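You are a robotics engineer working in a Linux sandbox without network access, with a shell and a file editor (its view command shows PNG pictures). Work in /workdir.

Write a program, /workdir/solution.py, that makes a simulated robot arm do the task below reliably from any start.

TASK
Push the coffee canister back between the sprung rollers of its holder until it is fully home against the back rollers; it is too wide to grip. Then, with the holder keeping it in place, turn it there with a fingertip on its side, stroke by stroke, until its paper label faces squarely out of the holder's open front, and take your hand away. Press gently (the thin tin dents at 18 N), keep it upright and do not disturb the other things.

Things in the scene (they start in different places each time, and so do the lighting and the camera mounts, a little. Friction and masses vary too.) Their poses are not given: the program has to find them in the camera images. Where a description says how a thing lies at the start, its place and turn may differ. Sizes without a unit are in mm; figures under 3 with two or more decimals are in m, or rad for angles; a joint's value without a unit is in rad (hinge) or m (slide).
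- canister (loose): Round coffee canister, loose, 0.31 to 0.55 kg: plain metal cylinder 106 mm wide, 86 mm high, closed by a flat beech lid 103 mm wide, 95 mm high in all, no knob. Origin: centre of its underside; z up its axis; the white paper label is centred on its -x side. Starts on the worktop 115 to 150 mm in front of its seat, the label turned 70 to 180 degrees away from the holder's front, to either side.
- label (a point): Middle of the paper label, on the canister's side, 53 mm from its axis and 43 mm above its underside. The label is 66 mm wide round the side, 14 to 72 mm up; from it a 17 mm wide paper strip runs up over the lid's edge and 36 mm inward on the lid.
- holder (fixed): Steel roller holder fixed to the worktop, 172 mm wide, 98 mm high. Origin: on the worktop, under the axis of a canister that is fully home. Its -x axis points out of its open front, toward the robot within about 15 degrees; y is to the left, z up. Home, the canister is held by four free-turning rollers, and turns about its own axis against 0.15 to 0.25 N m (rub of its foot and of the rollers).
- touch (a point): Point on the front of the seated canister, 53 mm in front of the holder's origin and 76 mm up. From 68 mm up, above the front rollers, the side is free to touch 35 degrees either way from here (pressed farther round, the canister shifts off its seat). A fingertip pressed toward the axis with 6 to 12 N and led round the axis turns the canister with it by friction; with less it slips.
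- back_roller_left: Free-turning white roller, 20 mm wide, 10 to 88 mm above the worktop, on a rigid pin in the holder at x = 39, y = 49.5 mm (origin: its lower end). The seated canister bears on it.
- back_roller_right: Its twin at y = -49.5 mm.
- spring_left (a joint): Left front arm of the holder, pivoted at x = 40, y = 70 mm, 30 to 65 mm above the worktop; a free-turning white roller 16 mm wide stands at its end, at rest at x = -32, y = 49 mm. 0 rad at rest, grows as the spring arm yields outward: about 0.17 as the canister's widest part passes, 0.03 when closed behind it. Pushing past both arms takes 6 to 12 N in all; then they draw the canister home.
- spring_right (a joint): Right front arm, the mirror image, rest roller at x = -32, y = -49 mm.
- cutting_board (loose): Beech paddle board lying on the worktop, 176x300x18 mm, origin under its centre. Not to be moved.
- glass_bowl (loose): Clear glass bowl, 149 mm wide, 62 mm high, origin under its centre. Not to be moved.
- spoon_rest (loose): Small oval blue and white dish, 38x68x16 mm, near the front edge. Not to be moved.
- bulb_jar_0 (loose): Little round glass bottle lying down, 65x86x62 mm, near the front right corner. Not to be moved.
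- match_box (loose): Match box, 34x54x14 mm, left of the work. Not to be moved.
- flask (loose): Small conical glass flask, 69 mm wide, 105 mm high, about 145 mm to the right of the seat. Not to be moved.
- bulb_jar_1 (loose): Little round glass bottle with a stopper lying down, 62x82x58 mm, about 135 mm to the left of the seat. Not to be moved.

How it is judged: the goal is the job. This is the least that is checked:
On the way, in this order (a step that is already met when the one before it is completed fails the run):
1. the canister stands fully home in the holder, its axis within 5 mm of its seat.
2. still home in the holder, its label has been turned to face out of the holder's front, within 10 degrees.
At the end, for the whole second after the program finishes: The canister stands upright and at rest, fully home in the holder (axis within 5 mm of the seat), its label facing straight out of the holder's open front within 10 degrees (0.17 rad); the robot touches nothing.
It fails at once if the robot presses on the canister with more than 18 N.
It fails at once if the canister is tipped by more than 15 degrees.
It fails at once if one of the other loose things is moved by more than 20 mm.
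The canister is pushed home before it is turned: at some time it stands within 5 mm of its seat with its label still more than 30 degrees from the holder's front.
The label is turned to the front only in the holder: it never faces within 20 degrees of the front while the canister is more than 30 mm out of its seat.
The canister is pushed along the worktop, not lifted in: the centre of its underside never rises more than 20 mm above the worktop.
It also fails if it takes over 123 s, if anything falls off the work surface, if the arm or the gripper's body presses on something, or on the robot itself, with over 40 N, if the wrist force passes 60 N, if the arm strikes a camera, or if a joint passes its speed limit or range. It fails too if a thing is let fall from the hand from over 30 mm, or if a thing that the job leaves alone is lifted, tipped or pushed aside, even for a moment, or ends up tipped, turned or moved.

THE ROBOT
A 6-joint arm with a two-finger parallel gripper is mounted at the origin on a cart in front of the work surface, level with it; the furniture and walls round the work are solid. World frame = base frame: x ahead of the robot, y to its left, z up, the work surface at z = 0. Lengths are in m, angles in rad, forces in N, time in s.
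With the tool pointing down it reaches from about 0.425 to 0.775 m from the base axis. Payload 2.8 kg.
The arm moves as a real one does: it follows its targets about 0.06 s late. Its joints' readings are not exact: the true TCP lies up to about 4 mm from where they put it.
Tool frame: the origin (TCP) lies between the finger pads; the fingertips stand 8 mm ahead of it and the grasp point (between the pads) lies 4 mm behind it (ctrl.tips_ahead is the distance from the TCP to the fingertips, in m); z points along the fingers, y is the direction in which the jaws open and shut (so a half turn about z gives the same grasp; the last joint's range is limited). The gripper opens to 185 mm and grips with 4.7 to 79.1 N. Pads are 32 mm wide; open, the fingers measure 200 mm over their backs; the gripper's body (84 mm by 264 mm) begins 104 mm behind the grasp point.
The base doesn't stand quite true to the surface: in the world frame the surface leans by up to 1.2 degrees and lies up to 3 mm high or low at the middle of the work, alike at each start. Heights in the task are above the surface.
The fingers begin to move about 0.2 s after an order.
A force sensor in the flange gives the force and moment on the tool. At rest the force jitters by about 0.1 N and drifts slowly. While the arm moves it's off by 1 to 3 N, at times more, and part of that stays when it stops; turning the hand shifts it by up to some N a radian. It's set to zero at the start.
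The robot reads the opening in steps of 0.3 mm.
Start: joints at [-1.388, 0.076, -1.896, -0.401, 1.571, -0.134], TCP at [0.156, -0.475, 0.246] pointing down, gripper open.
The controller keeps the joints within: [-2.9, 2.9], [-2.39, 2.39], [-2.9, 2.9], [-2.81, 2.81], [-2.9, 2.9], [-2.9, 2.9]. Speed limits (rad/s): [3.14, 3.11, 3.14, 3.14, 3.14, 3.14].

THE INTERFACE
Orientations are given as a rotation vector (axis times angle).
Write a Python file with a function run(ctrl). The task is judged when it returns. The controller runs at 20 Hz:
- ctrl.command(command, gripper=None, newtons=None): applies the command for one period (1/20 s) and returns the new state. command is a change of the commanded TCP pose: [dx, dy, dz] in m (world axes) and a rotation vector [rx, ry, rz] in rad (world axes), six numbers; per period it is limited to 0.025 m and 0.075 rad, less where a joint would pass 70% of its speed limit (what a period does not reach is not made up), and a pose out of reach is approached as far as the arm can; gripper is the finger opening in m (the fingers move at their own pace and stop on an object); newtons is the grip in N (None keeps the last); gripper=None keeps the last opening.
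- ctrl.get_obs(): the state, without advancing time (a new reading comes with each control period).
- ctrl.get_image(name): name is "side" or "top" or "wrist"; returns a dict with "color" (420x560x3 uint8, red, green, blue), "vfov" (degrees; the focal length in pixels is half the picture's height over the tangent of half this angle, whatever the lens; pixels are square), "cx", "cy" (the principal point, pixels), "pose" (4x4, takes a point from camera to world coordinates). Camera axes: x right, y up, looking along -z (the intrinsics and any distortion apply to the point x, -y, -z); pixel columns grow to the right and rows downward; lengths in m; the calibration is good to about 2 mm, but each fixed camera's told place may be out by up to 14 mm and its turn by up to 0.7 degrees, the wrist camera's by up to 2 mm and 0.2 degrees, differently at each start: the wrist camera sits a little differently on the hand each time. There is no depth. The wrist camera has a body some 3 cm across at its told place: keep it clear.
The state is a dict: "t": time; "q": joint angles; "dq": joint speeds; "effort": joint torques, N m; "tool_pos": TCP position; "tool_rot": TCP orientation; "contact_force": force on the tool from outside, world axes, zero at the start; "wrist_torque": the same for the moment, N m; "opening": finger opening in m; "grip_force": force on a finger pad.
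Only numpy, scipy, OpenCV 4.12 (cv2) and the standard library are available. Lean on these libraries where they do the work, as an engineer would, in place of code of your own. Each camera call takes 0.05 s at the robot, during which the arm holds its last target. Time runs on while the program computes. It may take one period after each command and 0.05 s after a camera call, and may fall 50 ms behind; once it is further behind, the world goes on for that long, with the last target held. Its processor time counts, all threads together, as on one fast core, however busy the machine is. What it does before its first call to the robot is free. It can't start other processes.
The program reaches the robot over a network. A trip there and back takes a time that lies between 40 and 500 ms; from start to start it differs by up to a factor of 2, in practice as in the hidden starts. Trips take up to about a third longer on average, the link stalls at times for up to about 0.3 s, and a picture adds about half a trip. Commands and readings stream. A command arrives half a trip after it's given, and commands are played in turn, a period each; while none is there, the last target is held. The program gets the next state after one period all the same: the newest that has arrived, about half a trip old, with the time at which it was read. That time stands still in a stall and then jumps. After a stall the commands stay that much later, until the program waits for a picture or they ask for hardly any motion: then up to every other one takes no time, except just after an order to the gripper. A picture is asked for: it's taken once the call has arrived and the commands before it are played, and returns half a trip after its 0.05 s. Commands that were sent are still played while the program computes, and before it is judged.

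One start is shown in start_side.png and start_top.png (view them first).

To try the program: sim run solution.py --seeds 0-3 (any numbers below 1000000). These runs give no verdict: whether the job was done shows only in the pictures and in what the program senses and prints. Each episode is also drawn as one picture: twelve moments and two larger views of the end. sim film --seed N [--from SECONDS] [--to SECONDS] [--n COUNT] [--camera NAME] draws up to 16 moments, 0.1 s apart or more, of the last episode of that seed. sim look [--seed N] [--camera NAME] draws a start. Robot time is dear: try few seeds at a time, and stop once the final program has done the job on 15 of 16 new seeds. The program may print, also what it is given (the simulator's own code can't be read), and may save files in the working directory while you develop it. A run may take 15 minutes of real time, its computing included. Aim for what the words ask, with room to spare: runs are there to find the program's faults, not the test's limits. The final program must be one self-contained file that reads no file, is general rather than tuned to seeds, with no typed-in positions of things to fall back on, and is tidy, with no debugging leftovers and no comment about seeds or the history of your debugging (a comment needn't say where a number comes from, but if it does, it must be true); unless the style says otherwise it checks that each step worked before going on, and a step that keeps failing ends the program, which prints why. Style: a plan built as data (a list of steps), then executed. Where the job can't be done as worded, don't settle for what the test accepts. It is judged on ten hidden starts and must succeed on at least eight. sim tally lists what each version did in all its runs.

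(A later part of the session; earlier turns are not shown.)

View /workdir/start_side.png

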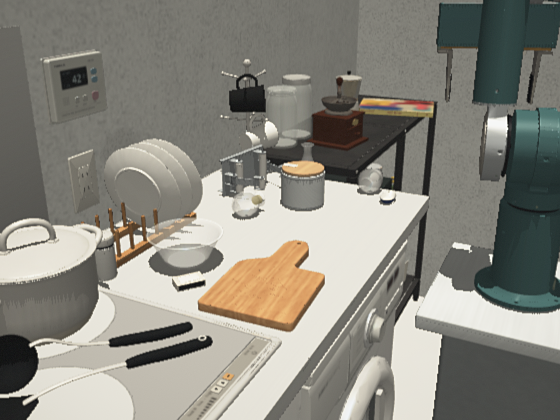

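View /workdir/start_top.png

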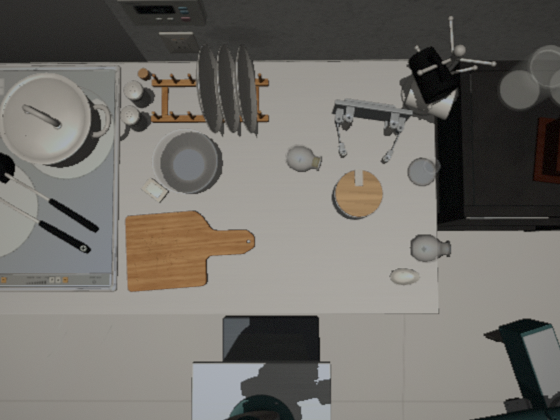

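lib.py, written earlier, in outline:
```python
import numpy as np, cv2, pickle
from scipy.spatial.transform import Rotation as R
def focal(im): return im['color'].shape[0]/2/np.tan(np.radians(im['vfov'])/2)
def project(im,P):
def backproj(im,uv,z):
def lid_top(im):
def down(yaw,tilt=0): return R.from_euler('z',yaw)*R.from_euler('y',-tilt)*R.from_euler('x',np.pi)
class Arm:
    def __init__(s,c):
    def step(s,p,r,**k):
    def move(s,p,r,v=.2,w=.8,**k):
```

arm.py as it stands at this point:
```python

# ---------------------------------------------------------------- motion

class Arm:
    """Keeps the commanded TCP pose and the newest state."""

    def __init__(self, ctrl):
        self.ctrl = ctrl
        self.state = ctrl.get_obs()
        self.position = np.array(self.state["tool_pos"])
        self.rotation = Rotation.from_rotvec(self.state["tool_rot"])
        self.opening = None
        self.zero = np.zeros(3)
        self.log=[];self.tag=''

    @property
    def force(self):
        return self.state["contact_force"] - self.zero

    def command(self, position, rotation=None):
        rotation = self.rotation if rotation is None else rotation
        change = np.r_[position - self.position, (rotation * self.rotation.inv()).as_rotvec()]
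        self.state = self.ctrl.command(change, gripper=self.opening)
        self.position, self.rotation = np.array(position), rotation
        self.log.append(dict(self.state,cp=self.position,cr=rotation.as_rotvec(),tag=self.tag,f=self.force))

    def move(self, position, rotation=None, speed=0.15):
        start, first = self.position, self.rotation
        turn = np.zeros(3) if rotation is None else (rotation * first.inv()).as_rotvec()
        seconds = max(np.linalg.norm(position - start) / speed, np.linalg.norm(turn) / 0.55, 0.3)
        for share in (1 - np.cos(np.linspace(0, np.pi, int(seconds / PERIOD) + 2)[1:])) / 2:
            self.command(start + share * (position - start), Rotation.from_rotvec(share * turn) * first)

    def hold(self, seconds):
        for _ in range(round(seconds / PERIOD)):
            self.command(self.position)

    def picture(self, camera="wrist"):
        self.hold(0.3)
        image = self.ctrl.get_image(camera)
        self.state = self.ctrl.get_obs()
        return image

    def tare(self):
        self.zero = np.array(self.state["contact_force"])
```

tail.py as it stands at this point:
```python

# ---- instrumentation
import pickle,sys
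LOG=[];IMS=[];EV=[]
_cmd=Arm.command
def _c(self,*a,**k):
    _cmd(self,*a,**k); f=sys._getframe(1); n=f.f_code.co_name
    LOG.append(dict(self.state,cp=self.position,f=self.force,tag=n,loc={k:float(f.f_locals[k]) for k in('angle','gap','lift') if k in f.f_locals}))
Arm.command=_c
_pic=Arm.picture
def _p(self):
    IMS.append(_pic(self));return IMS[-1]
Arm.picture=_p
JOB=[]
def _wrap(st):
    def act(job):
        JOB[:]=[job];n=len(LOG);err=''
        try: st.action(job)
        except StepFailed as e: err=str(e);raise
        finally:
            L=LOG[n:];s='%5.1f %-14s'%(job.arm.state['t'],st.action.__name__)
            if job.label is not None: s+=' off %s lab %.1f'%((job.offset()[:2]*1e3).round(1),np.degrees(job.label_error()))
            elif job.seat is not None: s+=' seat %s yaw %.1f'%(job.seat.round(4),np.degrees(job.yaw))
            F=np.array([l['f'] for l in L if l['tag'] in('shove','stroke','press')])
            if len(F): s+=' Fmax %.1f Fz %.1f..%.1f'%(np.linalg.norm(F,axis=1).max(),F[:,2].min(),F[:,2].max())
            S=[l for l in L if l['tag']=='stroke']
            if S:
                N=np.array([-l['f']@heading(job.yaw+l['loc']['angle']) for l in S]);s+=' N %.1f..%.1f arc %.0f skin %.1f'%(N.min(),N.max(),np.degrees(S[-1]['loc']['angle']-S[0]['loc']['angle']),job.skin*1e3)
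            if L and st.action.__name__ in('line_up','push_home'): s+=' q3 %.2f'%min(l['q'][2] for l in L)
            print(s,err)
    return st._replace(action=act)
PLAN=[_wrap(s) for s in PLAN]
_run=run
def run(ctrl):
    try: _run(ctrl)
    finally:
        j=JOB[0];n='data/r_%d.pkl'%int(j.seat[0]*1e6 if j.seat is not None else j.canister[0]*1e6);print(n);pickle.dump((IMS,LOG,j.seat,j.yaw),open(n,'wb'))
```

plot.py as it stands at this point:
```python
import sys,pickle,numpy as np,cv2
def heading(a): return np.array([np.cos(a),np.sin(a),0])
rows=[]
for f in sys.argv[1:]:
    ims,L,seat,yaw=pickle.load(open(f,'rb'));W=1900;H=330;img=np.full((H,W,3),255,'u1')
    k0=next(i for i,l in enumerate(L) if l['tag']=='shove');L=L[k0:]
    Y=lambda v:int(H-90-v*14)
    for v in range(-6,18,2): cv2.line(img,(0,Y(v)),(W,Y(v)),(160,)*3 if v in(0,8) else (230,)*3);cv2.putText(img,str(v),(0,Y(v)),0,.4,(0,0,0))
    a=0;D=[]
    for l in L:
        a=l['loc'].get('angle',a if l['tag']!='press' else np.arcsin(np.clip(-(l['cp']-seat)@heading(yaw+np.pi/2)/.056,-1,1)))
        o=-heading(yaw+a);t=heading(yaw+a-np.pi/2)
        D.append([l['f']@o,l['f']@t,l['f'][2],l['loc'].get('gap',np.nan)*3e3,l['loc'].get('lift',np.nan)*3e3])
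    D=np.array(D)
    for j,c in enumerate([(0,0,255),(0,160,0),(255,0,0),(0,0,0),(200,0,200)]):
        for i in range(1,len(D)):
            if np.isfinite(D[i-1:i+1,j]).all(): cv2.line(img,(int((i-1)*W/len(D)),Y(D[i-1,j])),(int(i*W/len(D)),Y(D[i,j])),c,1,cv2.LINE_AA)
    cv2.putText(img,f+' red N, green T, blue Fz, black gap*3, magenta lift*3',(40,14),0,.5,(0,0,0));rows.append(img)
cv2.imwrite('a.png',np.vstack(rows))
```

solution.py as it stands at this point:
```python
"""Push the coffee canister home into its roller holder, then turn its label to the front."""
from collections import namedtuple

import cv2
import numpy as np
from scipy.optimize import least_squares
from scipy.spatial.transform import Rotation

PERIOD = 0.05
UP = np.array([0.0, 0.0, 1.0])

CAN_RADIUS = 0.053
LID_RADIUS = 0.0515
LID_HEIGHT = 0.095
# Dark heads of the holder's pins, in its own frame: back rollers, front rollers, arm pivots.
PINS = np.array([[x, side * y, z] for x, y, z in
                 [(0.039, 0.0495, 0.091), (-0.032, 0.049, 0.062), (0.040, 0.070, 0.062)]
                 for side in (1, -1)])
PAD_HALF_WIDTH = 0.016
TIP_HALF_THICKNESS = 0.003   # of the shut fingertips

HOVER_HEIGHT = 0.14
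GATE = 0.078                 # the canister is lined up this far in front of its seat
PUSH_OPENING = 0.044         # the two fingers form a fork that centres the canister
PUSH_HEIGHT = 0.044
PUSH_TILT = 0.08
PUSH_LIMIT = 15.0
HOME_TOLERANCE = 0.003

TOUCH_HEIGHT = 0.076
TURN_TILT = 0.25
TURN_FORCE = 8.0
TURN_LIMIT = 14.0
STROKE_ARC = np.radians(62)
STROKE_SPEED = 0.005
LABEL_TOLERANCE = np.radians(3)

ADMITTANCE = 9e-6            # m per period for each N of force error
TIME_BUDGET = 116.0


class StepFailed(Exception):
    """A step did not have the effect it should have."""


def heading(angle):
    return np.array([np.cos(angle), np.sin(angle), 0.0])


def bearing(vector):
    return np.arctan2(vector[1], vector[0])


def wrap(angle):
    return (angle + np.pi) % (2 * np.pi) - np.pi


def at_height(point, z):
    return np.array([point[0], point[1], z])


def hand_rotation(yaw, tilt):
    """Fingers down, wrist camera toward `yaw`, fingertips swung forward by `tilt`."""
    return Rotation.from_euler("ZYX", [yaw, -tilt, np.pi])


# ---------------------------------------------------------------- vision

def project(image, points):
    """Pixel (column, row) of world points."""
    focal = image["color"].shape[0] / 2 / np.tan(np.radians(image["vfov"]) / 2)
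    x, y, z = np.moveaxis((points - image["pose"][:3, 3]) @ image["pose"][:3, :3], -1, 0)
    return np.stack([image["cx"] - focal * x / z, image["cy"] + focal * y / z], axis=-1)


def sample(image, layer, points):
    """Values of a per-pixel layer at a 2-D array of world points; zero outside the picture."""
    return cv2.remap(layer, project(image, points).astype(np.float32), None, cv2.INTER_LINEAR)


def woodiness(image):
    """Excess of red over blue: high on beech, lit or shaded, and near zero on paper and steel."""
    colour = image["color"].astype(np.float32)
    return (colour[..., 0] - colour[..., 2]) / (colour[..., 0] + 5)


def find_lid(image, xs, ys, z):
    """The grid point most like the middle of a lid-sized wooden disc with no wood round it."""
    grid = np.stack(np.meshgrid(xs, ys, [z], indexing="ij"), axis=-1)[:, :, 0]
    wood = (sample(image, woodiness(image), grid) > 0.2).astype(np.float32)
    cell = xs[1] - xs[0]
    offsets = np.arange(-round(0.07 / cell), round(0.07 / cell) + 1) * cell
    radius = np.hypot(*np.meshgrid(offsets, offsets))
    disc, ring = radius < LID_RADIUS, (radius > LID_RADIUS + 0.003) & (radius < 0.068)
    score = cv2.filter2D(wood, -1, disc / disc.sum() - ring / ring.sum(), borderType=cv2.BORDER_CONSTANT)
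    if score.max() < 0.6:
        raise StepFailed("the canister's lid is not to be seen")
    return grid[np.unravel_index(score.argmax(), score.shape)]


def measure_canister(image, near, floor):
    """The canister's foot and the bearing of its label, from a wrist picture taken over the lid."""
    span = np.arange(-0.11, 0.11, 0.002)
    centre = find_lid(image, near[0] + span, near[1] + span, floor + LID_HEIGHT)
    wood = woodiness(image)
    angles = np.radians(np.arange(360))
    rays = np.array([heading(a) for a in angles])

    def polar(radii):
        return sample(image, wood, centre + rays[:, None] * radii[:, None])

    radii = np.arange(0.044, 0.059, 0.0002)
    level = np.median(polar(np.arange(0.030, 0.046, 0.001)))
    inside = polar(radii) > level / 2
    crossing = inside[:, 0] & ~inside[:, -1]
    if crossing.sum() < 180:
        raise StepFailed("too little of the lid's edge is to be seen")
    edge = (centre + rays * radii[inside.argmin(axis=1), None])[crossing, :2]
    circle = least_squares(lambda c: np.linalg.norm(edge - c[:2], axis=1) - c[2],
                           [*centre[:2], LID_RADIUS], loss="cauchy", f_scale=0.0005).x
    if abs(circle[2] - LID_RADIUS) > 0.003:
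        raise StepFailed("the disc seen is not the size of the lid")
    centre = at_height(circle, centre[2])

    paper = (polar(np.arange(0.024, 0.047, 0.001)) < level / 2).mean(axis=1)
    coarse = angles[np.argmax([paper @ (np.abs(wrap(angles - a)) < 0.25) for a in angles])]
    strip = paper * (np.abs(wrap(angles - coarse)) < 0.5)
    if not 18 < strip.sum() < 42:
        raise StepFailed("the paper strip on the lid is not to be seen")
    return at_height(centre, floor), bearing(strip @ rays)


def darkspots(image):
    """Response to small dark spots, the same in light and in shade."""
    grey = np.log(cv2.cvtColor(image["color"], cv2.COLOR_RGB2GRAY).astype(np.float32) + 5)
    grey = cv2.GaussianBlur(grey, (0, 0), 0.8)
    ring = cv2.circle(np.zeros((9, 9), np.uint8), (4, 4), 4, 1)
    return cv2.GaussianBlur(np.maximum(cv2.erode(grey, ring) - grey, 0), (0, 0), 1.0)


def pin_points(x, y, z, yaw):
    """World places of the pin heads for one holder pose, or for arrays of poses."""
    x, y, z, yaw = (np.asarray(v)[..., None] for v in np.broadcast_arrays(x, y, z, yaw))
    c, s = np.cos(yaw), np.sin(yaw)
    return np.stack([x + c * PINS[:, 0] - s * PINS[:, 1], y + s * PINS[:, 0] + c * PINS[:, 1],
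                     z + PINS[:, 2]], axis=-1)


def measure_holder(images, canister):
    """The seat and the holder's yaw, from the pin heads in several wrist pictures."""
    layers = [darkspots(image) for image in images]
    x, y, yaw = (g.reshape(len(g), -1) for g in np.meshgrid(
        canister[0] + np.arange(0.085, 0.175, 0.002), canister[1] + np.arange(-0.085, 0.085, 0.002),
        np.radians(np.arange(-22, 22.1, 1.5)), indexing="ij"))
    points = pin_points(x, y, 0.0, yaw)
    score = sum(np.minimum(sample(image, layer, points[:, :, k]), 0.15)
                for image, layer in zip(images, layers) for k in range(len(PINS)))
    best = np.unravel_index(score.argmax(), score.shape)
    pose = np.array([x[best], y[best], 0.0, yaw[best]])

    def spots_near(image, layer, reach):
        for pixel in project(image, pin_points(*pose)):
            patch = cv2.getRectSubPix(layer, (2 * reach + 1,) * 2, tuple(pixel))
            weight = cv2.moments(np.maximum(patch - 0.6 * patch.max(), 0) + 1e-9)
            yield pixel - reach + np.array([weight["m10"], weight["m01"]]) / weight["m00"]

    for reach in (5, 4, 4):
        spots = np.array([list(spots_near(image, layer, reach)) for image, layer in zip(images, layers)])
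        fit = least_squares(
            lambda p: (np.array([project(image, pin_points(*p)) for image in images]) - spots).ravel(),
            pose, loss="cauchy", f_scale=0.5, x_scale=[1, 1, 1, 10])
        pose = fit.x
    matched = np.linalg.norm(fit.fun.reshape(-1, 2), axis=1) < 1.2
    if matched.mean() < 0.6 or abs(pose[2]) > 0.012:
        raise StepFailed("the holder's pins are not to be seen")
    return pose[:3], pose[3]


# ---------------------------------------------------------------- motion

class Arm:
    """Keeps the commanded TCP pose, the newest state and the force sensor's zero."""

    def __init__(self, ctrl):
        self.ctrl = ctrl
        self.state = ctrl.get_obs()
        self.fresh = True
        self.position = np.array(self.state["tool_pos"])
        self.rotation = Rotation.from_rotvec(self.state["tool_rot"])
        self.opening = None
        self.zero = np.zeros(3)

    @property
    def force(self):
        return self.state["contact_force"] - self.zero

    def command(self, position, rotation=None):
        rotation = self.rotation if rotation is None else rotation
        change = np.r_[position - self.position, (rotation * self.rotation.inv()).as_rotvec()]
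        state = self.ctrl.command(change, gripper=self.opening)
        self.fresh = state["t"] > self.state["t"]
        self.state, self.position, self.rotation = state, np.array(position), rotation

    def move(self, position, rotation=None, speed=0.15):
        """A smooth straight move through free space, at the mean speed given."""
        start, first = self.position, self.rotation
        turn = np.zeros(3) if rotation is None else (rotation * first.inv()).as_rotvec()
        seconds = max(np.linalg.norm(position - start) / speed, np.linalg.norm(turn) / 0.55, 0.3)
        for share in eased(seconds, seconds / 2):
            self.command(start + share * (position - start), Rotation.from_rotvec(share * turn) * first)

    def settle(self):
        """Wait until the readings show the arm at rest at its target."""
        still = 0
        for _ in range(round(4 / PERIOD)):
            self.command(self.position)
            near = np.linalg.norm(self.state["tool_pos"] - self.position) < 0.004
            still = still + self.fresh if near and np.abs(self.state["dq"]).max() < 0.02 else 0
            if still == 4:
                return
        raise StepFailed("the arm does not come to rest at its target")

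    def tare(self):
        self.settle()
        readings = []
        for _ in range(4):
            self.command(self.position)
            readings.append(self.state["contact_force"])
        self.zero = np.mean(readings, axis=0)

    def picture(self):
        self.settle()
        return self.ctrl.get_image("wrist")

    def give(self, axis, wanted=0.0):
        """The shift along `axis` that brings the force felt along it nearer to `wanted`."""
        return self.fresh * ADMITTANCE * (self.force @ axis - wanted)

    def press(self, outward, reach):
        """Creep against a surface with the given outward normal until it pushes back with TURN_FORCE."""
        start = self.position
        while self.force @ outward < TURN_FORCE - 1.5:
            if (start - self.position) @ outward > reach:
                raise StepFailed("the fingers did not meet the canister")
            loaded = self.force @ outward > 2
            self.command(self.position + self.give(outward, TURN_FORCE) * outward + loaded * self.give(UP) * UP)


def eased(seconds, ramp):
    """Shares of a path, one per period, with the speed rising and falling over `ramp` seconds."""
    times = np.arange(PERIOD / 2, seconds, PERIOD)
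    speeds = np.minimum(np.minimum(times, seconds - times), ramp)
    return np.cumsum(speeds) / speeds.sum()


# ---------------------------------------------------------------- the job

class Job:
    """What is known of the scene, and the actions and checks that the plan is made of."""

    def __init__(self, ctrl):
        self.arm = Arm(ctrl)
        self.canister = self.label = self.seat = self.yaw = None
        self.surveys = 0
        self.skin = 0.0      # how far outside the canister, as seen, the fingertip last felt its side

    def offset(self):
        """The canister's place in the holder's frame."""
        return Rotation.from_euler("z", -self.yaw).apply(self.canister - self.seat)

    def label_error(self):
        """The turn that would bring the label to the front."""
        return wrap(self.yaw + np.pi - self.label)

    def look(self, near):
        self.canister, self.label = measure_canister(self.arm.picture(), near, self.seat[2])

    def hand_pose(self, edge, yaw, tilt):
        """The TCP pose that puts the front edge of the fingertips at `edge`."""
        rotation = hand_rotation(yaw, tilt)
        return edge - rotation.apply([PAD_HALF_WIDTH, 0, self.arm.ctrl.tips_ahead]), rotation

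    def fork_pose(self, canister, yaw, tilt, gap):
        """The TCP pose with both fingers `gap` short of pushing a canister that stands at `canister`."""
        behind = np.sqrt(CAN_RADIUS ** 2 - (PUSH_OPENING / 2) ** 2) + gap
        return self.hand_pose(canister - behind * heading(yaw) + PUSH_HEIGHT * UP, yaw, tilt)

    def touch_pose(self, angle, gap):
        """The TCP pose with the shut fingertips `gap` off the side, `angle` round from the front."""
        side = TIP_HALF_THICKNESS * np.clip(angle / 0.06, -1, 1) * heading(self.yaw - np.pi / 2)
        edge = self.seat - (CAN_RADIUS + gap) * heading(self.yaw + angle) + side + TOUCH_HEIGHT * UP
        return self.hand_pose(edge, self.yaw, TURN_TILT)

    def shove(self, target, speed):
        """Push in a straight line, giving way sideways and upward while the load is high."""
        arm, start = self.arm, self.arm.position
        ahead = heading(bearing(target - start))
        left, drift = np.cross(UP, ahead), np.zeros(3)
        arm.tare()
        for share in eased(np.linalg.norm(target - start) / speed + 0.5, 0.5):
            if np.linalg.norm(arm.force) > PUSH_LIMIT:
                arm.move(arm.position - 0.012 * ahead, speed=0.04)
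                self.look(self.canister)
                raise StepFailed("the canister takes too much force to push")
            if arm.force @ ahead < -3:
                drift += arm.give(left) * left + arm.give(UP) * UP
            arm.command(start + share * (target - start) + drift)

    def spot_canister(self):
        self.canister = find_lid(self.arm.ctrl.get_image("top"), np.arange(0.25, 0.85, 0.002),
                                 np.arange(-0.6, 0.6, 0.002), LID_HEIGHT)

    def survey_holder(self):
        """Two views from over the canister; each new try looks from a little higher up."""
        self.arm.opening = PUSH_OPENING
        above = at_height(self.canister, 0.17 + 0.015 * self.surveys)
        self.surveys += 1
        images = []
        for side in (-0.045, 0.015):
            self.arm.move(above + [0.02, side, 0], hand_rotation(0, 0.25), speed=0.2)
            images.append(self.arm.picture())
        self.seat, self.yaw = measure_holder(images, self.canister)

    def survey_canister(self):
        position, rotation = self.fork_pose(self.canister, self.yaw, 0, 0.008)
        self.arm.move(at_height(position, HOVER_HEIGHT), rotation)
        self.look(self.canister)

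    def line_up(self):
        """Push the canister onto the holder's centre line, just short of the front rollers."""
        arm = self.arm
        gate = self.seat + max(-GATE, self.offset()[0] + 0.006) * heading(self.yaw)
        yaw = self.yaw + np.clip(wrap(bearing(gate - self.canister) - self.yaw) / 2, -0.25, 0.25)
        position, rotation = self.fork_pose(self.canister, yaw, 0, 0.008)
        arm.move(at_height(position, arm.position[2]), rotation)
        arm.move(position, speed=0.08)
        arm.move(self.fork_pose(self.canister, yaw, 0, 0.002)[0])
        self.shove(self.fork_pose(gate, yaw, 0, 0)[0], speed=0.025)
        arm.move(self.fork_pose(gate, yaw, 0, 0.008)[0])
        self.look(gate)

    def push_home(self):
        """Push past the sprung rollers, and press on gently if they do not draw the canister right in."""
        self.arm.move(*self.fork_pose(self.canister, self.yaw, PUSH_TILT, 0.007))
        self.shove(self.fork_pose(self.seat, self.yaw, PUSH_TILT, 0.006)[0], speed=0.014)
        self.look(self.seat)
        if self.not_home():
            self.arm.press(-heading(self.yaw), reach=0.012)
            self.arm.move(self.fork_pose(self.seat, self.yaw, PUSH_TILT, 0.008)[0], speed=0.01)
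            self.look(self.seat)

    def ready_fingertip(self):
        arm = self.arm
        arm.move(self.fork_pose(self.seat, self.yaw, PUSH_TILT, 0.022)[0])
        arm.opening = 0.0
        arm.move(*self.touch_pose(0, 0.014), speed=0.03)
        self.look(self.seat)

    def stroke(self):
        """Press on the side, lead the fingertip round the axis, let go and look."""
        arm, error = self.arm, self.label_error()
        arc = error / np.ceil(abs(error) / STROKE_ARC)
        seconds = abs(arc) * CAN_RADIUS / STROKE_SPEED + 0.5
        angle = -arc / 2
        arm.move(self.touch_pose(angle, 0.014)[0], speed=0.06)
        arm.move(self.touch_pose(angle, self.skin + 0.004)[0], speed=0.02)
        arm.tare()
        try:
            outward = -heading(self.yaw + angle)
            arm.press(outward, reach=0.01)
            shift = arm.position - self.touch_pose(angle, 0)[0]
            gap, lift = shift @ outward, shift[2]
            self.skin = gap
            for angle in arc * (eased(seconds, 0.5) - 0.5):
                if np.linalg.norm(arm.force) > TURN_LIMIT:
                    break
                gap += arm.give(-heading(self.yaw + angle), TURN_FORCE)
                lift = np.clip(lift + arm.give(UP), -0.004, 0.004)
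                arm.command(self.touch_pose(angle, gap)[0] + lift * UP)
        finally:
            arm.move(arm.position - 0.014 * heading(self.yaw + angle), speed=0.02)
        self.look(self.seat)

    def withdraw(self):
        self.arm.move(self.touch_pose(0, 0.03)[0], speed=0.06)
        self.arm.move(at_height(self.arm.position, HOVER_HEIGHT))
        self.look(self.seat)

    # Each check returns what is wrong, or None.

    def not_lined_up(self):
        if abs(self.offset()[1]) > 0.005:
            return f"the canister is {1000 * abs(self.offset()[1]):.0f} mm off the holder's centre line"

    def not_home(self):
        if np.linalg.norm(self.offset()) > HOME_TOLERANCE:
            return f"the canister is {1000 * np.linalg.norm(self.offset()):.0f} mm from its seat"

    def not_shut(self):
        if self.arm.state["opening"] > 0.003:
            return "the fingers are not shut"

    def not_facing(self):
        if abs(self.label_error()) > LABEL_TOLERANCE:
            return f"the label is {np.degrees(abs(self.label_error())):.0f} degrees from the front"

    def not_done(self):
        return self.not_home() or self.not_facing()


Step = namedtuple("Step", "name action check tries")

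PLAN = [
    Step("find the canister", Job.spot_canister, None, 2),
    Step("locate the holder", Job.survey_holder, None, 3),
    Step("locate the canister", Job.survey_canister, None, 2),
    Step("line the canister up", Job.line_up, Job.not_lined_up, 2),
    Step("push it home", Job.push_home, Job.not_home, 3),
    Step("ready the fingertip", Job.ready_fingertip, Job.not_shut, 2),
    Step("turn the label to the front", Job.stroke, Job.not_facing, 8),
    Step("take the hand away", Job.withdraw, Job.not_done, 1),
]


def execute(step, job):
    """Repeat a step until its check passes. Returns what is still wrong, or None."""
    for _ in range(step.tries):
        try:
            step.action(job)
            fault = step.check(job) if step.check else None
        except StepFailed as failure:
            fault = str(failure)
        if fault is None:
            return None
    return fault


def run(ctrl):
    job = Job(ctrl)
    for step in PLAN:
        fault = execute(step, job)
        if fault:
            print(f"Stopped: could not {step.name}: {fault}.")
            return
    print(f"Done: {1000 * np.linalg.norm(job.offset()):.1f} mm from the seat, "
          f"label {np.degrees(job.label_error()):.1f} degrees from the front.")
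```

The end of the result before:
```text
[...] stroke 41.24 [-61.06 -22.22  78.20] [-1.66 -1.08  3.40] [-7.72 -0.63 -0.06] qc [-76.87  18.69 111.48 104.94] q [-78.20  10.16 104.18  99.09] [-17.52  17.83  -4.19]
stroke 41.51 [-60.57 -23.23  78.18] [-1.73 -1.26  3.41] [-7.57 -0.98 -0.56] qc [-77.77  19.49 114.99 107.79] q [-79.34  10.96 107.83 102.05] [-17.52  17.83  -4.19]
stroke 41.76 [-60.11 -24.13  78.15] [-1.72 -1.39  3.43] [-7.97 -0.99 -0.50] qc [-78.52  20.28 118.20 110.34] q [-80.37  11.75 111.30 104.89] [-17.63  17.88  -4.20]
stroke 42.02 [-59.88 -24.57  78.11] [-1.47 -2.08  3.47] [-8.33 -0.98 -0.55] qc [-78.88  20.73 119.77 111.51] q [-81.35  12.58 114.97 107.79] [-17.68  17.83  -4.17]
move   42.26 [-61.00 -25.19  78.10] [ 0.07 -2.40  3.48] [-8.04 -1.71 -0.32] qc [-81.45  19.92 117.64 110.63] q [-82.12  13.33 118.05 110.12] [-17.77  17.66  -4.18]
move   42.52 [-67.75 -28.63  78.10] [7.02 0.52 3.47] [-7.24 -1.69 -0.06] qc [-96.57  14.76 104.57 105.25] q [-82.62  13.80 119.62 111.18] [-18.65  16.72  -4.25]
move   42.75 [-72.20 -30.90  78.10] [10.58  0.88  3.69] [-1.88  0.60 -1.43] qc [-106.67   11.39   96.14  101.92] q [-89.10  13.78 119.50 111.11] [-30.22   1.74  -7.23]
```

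```bash
cd /workdir; cat solution.py - > probe3.py <<'E'
def run(ctrl):
    job=Job(ctrl)
    for st in PLAN[:5]: print(execute(st,job))
    a=job.arm;u=heading(job.yaw);v=heading(job.yaw+np.pi/2);M=np.array([u,v,UP]).T
    np.set_printoptions(suppress=True,precision=2,floatmode='fixed')
    a.move(a.position-.025*u);a.move(at_height(a.position,.13))
    rot=hand_rotation(job.yaw,.25)*Rotation.from_euler('z',np.pi/2)
    s=np.sign(rot.apply([0,1,0])@u)
    a.opening=.03;ctrl.command(np.zeros(6),gripper=.03,newtons=4.7)
    P=lambda g:job.seat-(.053+g)*u+.076*UP-rot.apply([0,s*(.015+.005),.008])
    a.move(at_height(P(.012),.13),rot);a.move(P(.012));a.move(P(.004),speed=.01);a.tare()
    im=[a.picture()];print(a.state['q'])
    def pr(t): print(t,round(a.state['t'],2),(a.state['tool_pos']-P(0))@M*1e3,a.force@M,round(a.state['opening']*1e3,1),round(a.state['grip_force'],1))
    for k in range(200):
        a.command(a.position+u*.00005)
        if k%8==0: pr('in')
        if a.force@u<-11:break
    for k in range(20):
        a.command(a.position)
        if k%8==0: pr('hold')
    a.move(a.position-.006*u);a.tare()
    for N in (4.7,8):
        a.opening=.046;ctrl.command(np.zeros(6),gripper=.046,newtons=N)
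        for k in range(30):
            a.command(a.position)
            if k%3==0: pr('open%s'%N)
        if N<5:
            a.opening=.03
            for k in range(20):a.command(a.position)
    for k in range(80):
        a.command(a.position+v*.00015)
        if k%8==0: pr('slide')
    im.append(a.picture());im.append(ctrl.get_image('side'))
    cv2.imwrite('a.png',np.hstack([i['color'] for i in im])[...,::-1])
E
sim run probe3.py --seeds 0
```

View /workdir/a.png

```text
seed 0: ran (41.87 s, 0.08 s of it while the program computed)
  peaks (forces smoothed over 0.04 s; joint_speed as a share of its limit): {'wrist_N': 22.06, 'joint_speed': 0.51}
  printed:
    None
    None
    None
    None
    None
    [-0.47  0.58 -2.57 -1.83  1.63  1.34]
    in 26.27 [-3.66 -0.45  1.25] [ 0.10 -0.26  0.26] 30.1 0.0
    in 26.65 [-3.51 -0.49  0.82] [ 0.08 -0.49  0.22] 30.1 0.0
    in 26.92 [-3.33 -0.53  0.79] [-0.03 -0.53  0.10] 30.1 0.0
    in 27.46 [-2.79 -0.39  0.79] [ 0.19 -0.36  0.15] 30.1 0.0
    in 27.86 [-2.43 -0.47  0.77] [ 0.08 -0.35  0.23] 30.1 0.0
    in 28.27 [-2.09 -0.55  0.73] [-0.93  0.13  0.60] 30.1 0.4
    in 28.42 [-1.99 -0.45  0.71] [-2.36 -0.61  1.75] 30.1 1.0
    in 29.06 [-1.61 -0.45  0.60] [-9.18 -0.03  7.08] 29.8 4.5
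    hold 29.31 [-1.50 -0.46  0.57] [-11.71  -0.03   9.52] 29.8 5.8
    hold 29.71 [-1.27 -0.46  0.61] [-12.05  -0.04  10.04] 29.5 6.0
    hold 30.1 [-1.27 -0.46  0.61] [-12.00  -0.10  10.03] 29.5 6.0
    open4.7 31.36 [-6.64 -0.45  0.86] [0.24 0.03 0.04] 30.1 0.0
    open4.7 31.5 [-6.79 -0.48  0.62] [ 0.14  0.13 -0.09] 30.1 0.0
    open4.7 31.67 [-6.82 -0.47  0.59] [-0.04 -0.05 -0.15] 30.1 0.0
    open4.7 31.82 [-7.51 -0.39  0.20] [-11.03  -0.91   5.69] 42.4 5.6
    open4.7 31.82 [-7.51 -0.39  0.20] [-11.03  -0.91   5.69] 42.4 5.6
    open4.7 32.12 [-7.88 -0.42  0.03] [-11.38  -0.10   7.59] 43.3 5.8
    open4.7 32.27 [-7.89 -0.42  0.02] [-11.50  -0.39   7.78] 43.3 5.8
    open4.7 32.42 [-7.88 -0.42  0.02] [-11.35  -0.29   7.52] 43.3 5.8
    open4.7 32.55 [-7.89 -0.42  0.03] [-11.12  -0.40   7.56] 43.3 5.8
    open4.7 32.7 [-7.88 -0.42  0.03] [-11.09  -0.28   7.66] 43.3 5.8
    open8 33.91 [-7.80 -0.38  0.05] [ 0.65  0.12 -0.07] 30.1 0.0
    open8 34.07 [-7.80 -0.39  0.05] [ 0.14  0.08 -0.25] 30.1 0.0
    open8 34.22 [-7.80 -0.38  0.06] [0.25 0.21 0.04] 30.1 0.0
    open8 34.34 [-7.95 -0.39 -0.06] [-7.66  0.51  1.31] 43.0 4.0
    open8 34.39 [-8.28 -0.36 -0.23] [-18.37  -0.55   7.81] 44.8 9.2
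    open8 34.67 [-8.69 -0.30 -0.43] [-18.78  -1.36  11.01] 45.4 9.5
    open8 34.82 [-8.68 -0.29 -0.42] [-18.93  -1.56  10.93] 45.4 9.5
    open8 34.97 [-8.68 -0.29 -0.42] [-18.68  -1.36  10.94] 45.4 9.5
    open8 35.08 [-8.68 -0.29 -0.42] [-18.79  -1.61  11.08] 45.4 9.5
    open8 35.27 [-8.68 -0.29 -0.42] [-18.72  -1.41  11.08] 45.4 9.5
    slide 35.41 [-8.68 -0.30 -0.42] [-18.93  -1.31  11.28] 45.4 9.5
    slide 35.81 [-8.68 -0.29 -0.42] [-18.61  -1.22  11.06] 45.4 9.5
    slide 36.22 [-8.68 -0.28 -0.42] [-18.87  -1.16  11.21] 45.4 9.6
    slide 36.58 [-8.65 -0.17 -0.35] [-18.49  -1.96   9.56] 45.4 9.4
    slide 37.02 [-8.83  0.76 -0.37] [-17.09  -2.71   8.19] 45.7 8.6
    slide 37.41 [-8.82  1.95 -0.38] [-17.22  -3.12   8.72] 45.7 8.7
    slide 37.82 [-8.80  3.09 -0.39] [-17.97  -3.58   9.20] 45.7 8.9
    slide 38.22 [-8.79  4.29 -0.39] [-17.75  -3.94   9.08] 45.7 8.9
    slide 38.61 [-8.78  5.45 -0.38] [-17.96  -3.39   8.83] 45.7 8.9
    slide 38.98 [-8.77  6.57 -0.38] [-17.60  -2.72   8.87] 45.7 8.9
seed 0 drawn, picture: /workdir/pics/film_9_0.png
1 run
```

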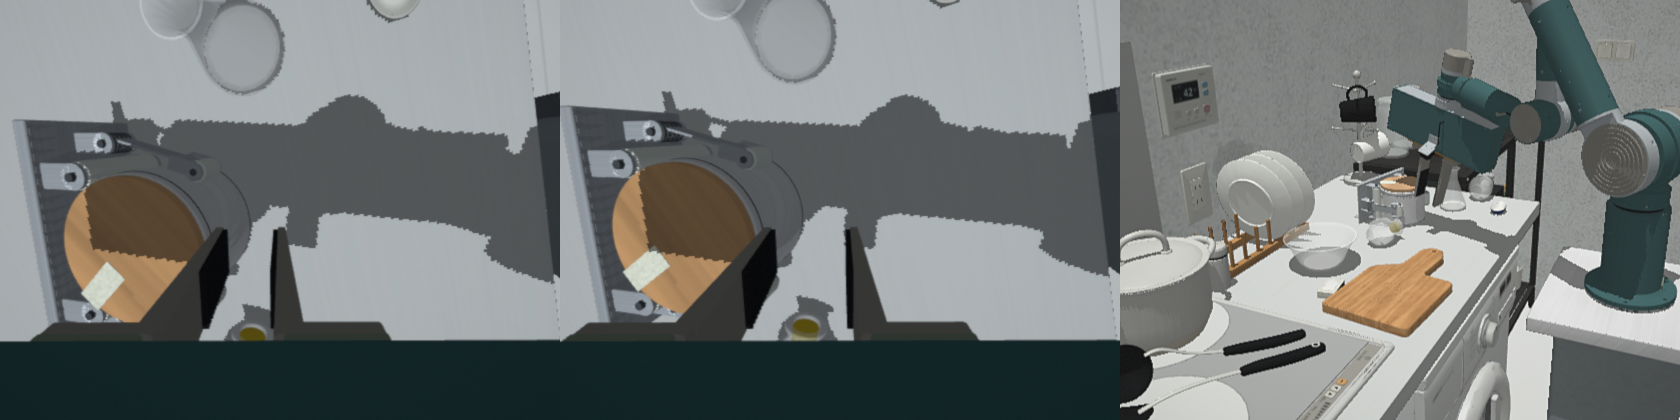

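```bash
cd /workdir; python3 - <<'E'
from lib import *
from scipy.optimize import least_squares
o,d=pickle.load(open('p0_382375.pkl','rb'))
cv2.imwrite('a.png',np.hstack([cv2.resize(d['top']['color'][0:200,160:520],None,fx=2.7,fy=2.7,interpolation=cv2.INTER_CUBIC),cv2.resize(d['side']['color'][50:250,80:420],None,fx=2.7,fy=2.7,interpolation=cv2.INTER_CUBIC)])[...,::-1])
import glob
ims,log=pickle.load(open('data/p1_372396.pkl','rb'));im=ims[1]
T=np.eye(4);T[:3,:3]=R.from_rotvec(o['tool_rot']).as_matrix();T[:3,3]=o['tool_pos'];C=np.linalg.inv(T)@d['wrist']['pose']
w=d['wrist'];g=w['color'].mean(2);f=focal(w)
for v in range(230,325,8):
    row=g[v,385:550]<75;u=385+np.where(row)[0].max()+.5
    r=C[:3,:3]@[(u-w['cx'])/f,-(v-w['cy'])/f,-1];print(v,u,((C[:3,3]+r*(.016-C[0,3])/r[0])*1e3).round(1))
E
```

View /workdir/a.png

```text
230 407.5 [ 16.  100.6  -1.2]
238 418.5 [ 16.  101.4 -16.7]
246 429.5 [ 16.  102.  -30.2]
254 440.5 [ 16.  102.5 -42. ]
262 451.5 [ 16.  103.  -52.3]
270 462.5 [ 16.  103.5 -61.5]
278 473.5 [ 16.  103.8 -69.8]
286 484.5 [ 16.  104.2 -77.2]
294 495.5 [ 16.  104.5 -83.9]
302 506.5 [ 16.  104.8 -90. ]
310 517.5 [ 16.  105.1 -95.5]
318 529.5 [  16.   105.6 -100.6]
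```

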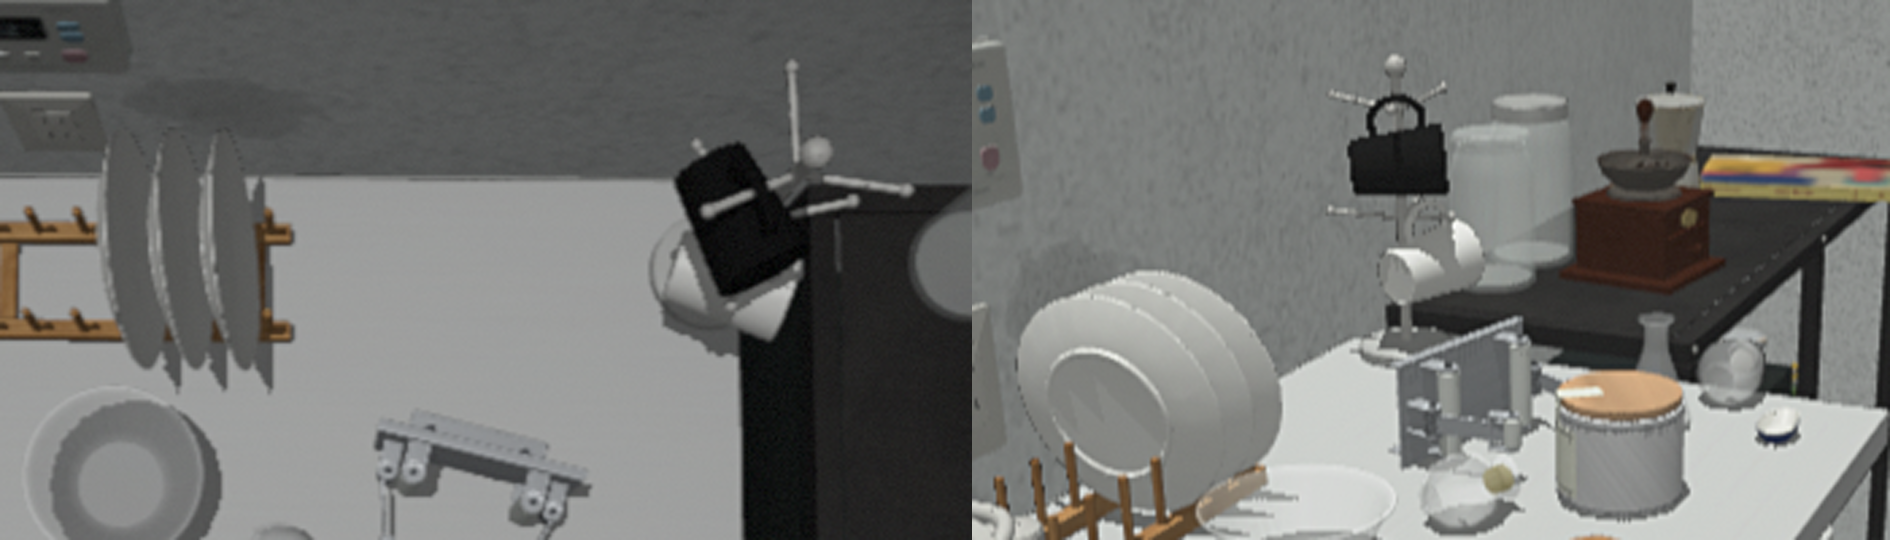

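```bash
cd /workdir; python3 - <<'E'
s=open('solution.py').read()
def between(a,b,new):
    global s
    i=s.index(a);j=s.index(b,i);s=s[:i]+new+s[j:]
between('"""Push the coffee','from collections','''"""Push the coffee canister home into its roller holder, then turn its label to the front.

The canister is pushed with the two fingers held as a fork. To turn it, the hand stands with its jaws
pointing at the canister and opens them at the weakest grip, so that the back of one fingertip bears
on the side. The jaw yields at about 9.5 N and so keeps the pressure even, where the stiff arm alone
would not. The wrist camera checks each push and each stroke.
"""
''')
between('PAD_HALF_WIDTH =','class StepFailed','''FINGER_HALF_WIDTH = 0.016
TIP_THICKNESS = 0.005

HOVER_HEIGHT = 0.14
GATE = 0.078                 # the canister is lined up this far in front of its seat
PUSH_OPENING = 0.044
PUSH_GRIP = 40.0
PUSH_HEIGHT = 0.044          # level with the front rollers, so that the push does not tip it
PUSH_TILT = 0.08
HOME_TOLERANCE = 0.003

TOUCH_HEIGHT = 0.076
TURN_TILT = 0.15
TURN_GRIP = 4.7              # a finger that is loaded alone bears twice this
JAWS_CLEAR, JAWS_TOUCH, JAWS_PRESS = 0.006, 0.026, 0.050
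STROKE_ARC = np.radians(66)
STROKE_SPEED = 0.011
LABEL_TOLERANCE = np.radians(3)

FORCE_LIMIT = 15.5
ADMITTANCE = 9e-6            # m per period for each N of unwanted force


''')
s=s.replace("        self.opening = None\n","")
s=s.replace("def command(self, position, rotation=None):","def command(self, position, rotation=None, **jaws):").replace("change, gripper=self.opening)","change, **jaws)")
between('    def give(self','def eased','''    def set_jaws(self, opening, newtons=None):
        self.command(self.position, gripper=opening, newtons=newtons)

    def give(self, axis):
        """A small shift along `axis` that eases the force felt along it, beyond the sensor's error."""
        force = self.force @ axis
        return self.fresh * ADMITTANCE * (force - np.clip(force, -1, 1)) * axis


''')
s=s.replace("        self.skin = 0.0      # how far outside the canister, as seen, the fingertip last felt its side\n","")
between('    def hand_pose','    def shove','''    def fork_pose(self, canister, yaw, tilt, gap):
        """The TCP pose with both fingertips `gap` short of pushing a canister that stands at `canister`."""
        rotation = hand_rotation(yaw, tilt)
        behind = np.sqrt(CAN_RADIUS ** 2 - (PUSH_OPENING / 2) ** 2) + gap
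        edge = canister - behind * heading(yaw) + PUSH_HEIGHT * UP
        return edge - rotation.apply([FINGER_HALF_WIDTH, 0, self.arm.ctrl.tips_ahead]), rotation

    def touch_pose(self, turn):
        """The TCP pose at which the fingertip has led the canister by `turn` from mid-stroke.

        The canister first rolls along the fingertip's flat edge, then follows its corner round the axis.
        """
        rotation = hand_rotation(self.yaw, TURN_TILT) * QUARTER_TURN
        rolled = np.clip(turn * CAN_RADIUS, -FINGER_HALF_WIDTH, FINGER_HALF_WIDTH)
        edge = (self.seat - CAN_RADIUS * heading(self.yaw + turn - rolled / CAN_RADIUS)
                + rolled * heading(self.yaw - np.pi / 2) + TOUCH_HEIGHT * UP)
        return edge - rotation.apply([0, -JAWS_TOUCH / 2 - TIP_THICKNESS, self.arm.ctrl.tips_ahead]), rotation

    def look_from_above(self, height):
        """Rise clear of the lid and look straight down on the seated canister."""
        arm = self.arm
        arm.move(at_height(arm.position, HOVER_HEIGHT))
        beside = self.seat - 0.02 * heading(self.yaw) + 0.068 * heading(self.yaw + np.pi / 2)
        arm.move(at_height(beside, height), hand_rotation(self.yaw, 0) * QUARTER_TURN)
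        self.look(self.seat)

''')
s=s.replace("UP = np.array([0.0, 0.0, 1.0])\n",'UP = np.array([0.0, 0.0, 1.0])\nQUARTER_TURN = Rotation.from_euler("z", np.pi / 2)\n')
s=s.replace("PUSH_LIMIT","FORCE_LIMIT").replace("arm.give(left) * left + arm.give(UP) * UP","arm.give(left) + arm.give(UP)")
s=s.replace("self.arm.opening = PUSH_OPENING","self.arm.set_jaws(PUSH_OPENING, PUSH_GRIP)")
s=s.replace("    def spot_canister",'''    def rub(self, arc):
        """Press on the side with the sprung finger, lead it round by `arc`, let go and look."""
        arm = self.arm
        start, rotation = self.touch_pose(-arc / 2)
        arm.move(at_height(start, HOVER_HEIGHT), rotation)
        arm.move(start - 0.003 * UP, speed=0.1)
        arm.tare()
        lift = np.zeros(3)
        try:
            # The hand sags under the load, so it is on its way up as the finger lands.
            for share in eased(1.3, 0.2):
                arm.command(start - (1 - share) * 0.003 * UP, gripper=JAWS_CLEAR + share * (JAWS_PRESS - JAWS_CLEAR))
            arm.settle()
            if not JAWS_CLEAR + 0.003 < arm.state["opening"] < JAWS_PRESS - 0.003:
                raise StepFailed("the fingertip did not meet the canister's side")
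            for share in eased(abs(arc) * CAN_RADIUS / STROKE_SPEED + 0.5, 0.5):
                if np.linalg.norm(arm.force) > FORCE_LIMIT:
                    break
                lift = np.clip(lift + arm.give(UP), -0.003, 0.003)
                arm.command(self.touch_pose(arc * (share - 0.5))[0] + lift)
            arm.settle()
        finally:
            arm.set_jaws(JAWS_CLEAR)
            arm.hold(0.4)
            self.look_from_above(HOVER_HEIGHT)

    def spot_canister''')
s=s.replace("    def settle(self):",'''    def hold(self, seconds):
        for _ in range(round(seconds / PERIOD)):
            self.command(self.position)

    def settle(self):''')
between('    def push_home','    # Each check','''    def push_in(self):
        """Push past the sprung rollers, stopping short of the rigid ones."""
        self.arm.move(*self.fork_pose(self.canister, self.yaw, PUSH_TILT, 0.007))
        self.shove(self.fork_pose(self.seat, self.yaw, PUSH_TILT, 0.006)[0], speed=0.014)
        self.look(self.seat)

    def ready_finger(self):
        arm = self.arm
        clear = self.fork_pose(self.seat, self.yaw, PUSH_TILT, 0.025)[0]
        arm.move(at_height(clear, arm.position[2]))
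        arm.set_jaws(JAWS_CLEAR, TURN_GRIP)
        arm.move(at_height(clear, HOVER_HEIGHT))
        arm.settle()

    def press_home(self):
        self.rub(0.0)

    def stroke(self):
        """One of the equal strokes that would bring the label to the front."""
        error = self.label_error()
        self.rub(error / (abs(error) // STROKE_ARC + 1))

    def withdraw(self):
        self.look_from_above(HOVER_HEIGHT + 0.04)

''')
between('    def not_shut','Step = ','''    def not_in(self):
        if np.linalg.norm(self.offset()) > 0.008:
            return "the sprung rollers have not closed behind the canister"

    def not_ready(self):
        if abs(self.arm.state["opening"] - JAWS_CLEAR) > 0.002:
            return "the fingers have not closed"

    def not_done(self):
        if abs(self.label_error()) > LABEL_TOLERANCE:
            return f"the label is {np.degrees(abs(self.label_error())):.0f} degrees from the front"
        return self.not_home()


''')
between('    Step("push it home"','    Step("take the','''    Step("push it past the sprung rollers", Job.push_in, Job.not_in, 3),
    Step("ready the finger", Job.ready_finger, Job.not_ready, 2),
    Step("press it fully home", Job.press_home, Job.not_home, 2),
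    Step("turn the label to the front", Job.stroke, Job.not_done, 7),
''')
open('solution.py','w').write(s)
t=open('tail.py').read()
i=t.index("            F=np.array");j=t.index("            if L and")
t=t[:i]+'''            F=np.array([l['f'] for l in L if l['tag']=='shove' or l['rub']])
            if len(F): s+=' Fmax %.1f Fz %.1f..%.1f'%(np.linalg.norm(F,axis=1).max(),F[:,2].min(),F[:,2].max())
            S=[l for l in L if l['tag']=='rub' and l['loc'].get('arc') is not None]
            if S:
                S2=S[27:];s+=' arc %.0f'%np.degrees(S[0]['loc']['arc'])
                if S2:
                    N=np.array([-l['f']@heading(job.yaw) for l in S2]);O=np.array([l['opening'] for l in S2])*1e3;s+=' N %.1f..%.1f open %.0f..%.0f'%(N.min(),N.max(),O.min(),O.max())
'''+t[j:]
t=t.replace("('angle','gap','lift')","('arc',)").replace("tag=n,","tag=n,rub=n=='rub' or (n in('settle','hold') and f.f_back.f_code.co_name=='rub'),").replace("push_home","push_in")
open('tail.py','w').write(t)
p=open('plot.py').read()
i=p.index("        a=l['loc']");j=p.index("    D=np.array(D)")
p=p[:i]+"        k=1 if l['rub'] or l['tag']=='shove' else np.nan\n        D.append([-l['f']@heading(yaw)*k,l['f']@heading(yaw+1.57)*k,l['f'][2]*k,l['opening']*1e3/4,(l['cp'][2]-seat[2]-.081)*1e3 if l['rub'] else np.nan])\n"+p[j:]
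p=p.replace("black gap*3, magenta lift*3","black opening/4, magenta z")
open('plot.py','w').write(p)
from solution import *
print((hand_rotation(0,.15)*QUARTER_TURN).as_matrix().round(2))
E
```

```text
[[ 0.   -0.99  0.15]
 [-1.   -0.   -0.  ]
 [ 0.   -0.15 -0.99]]
```

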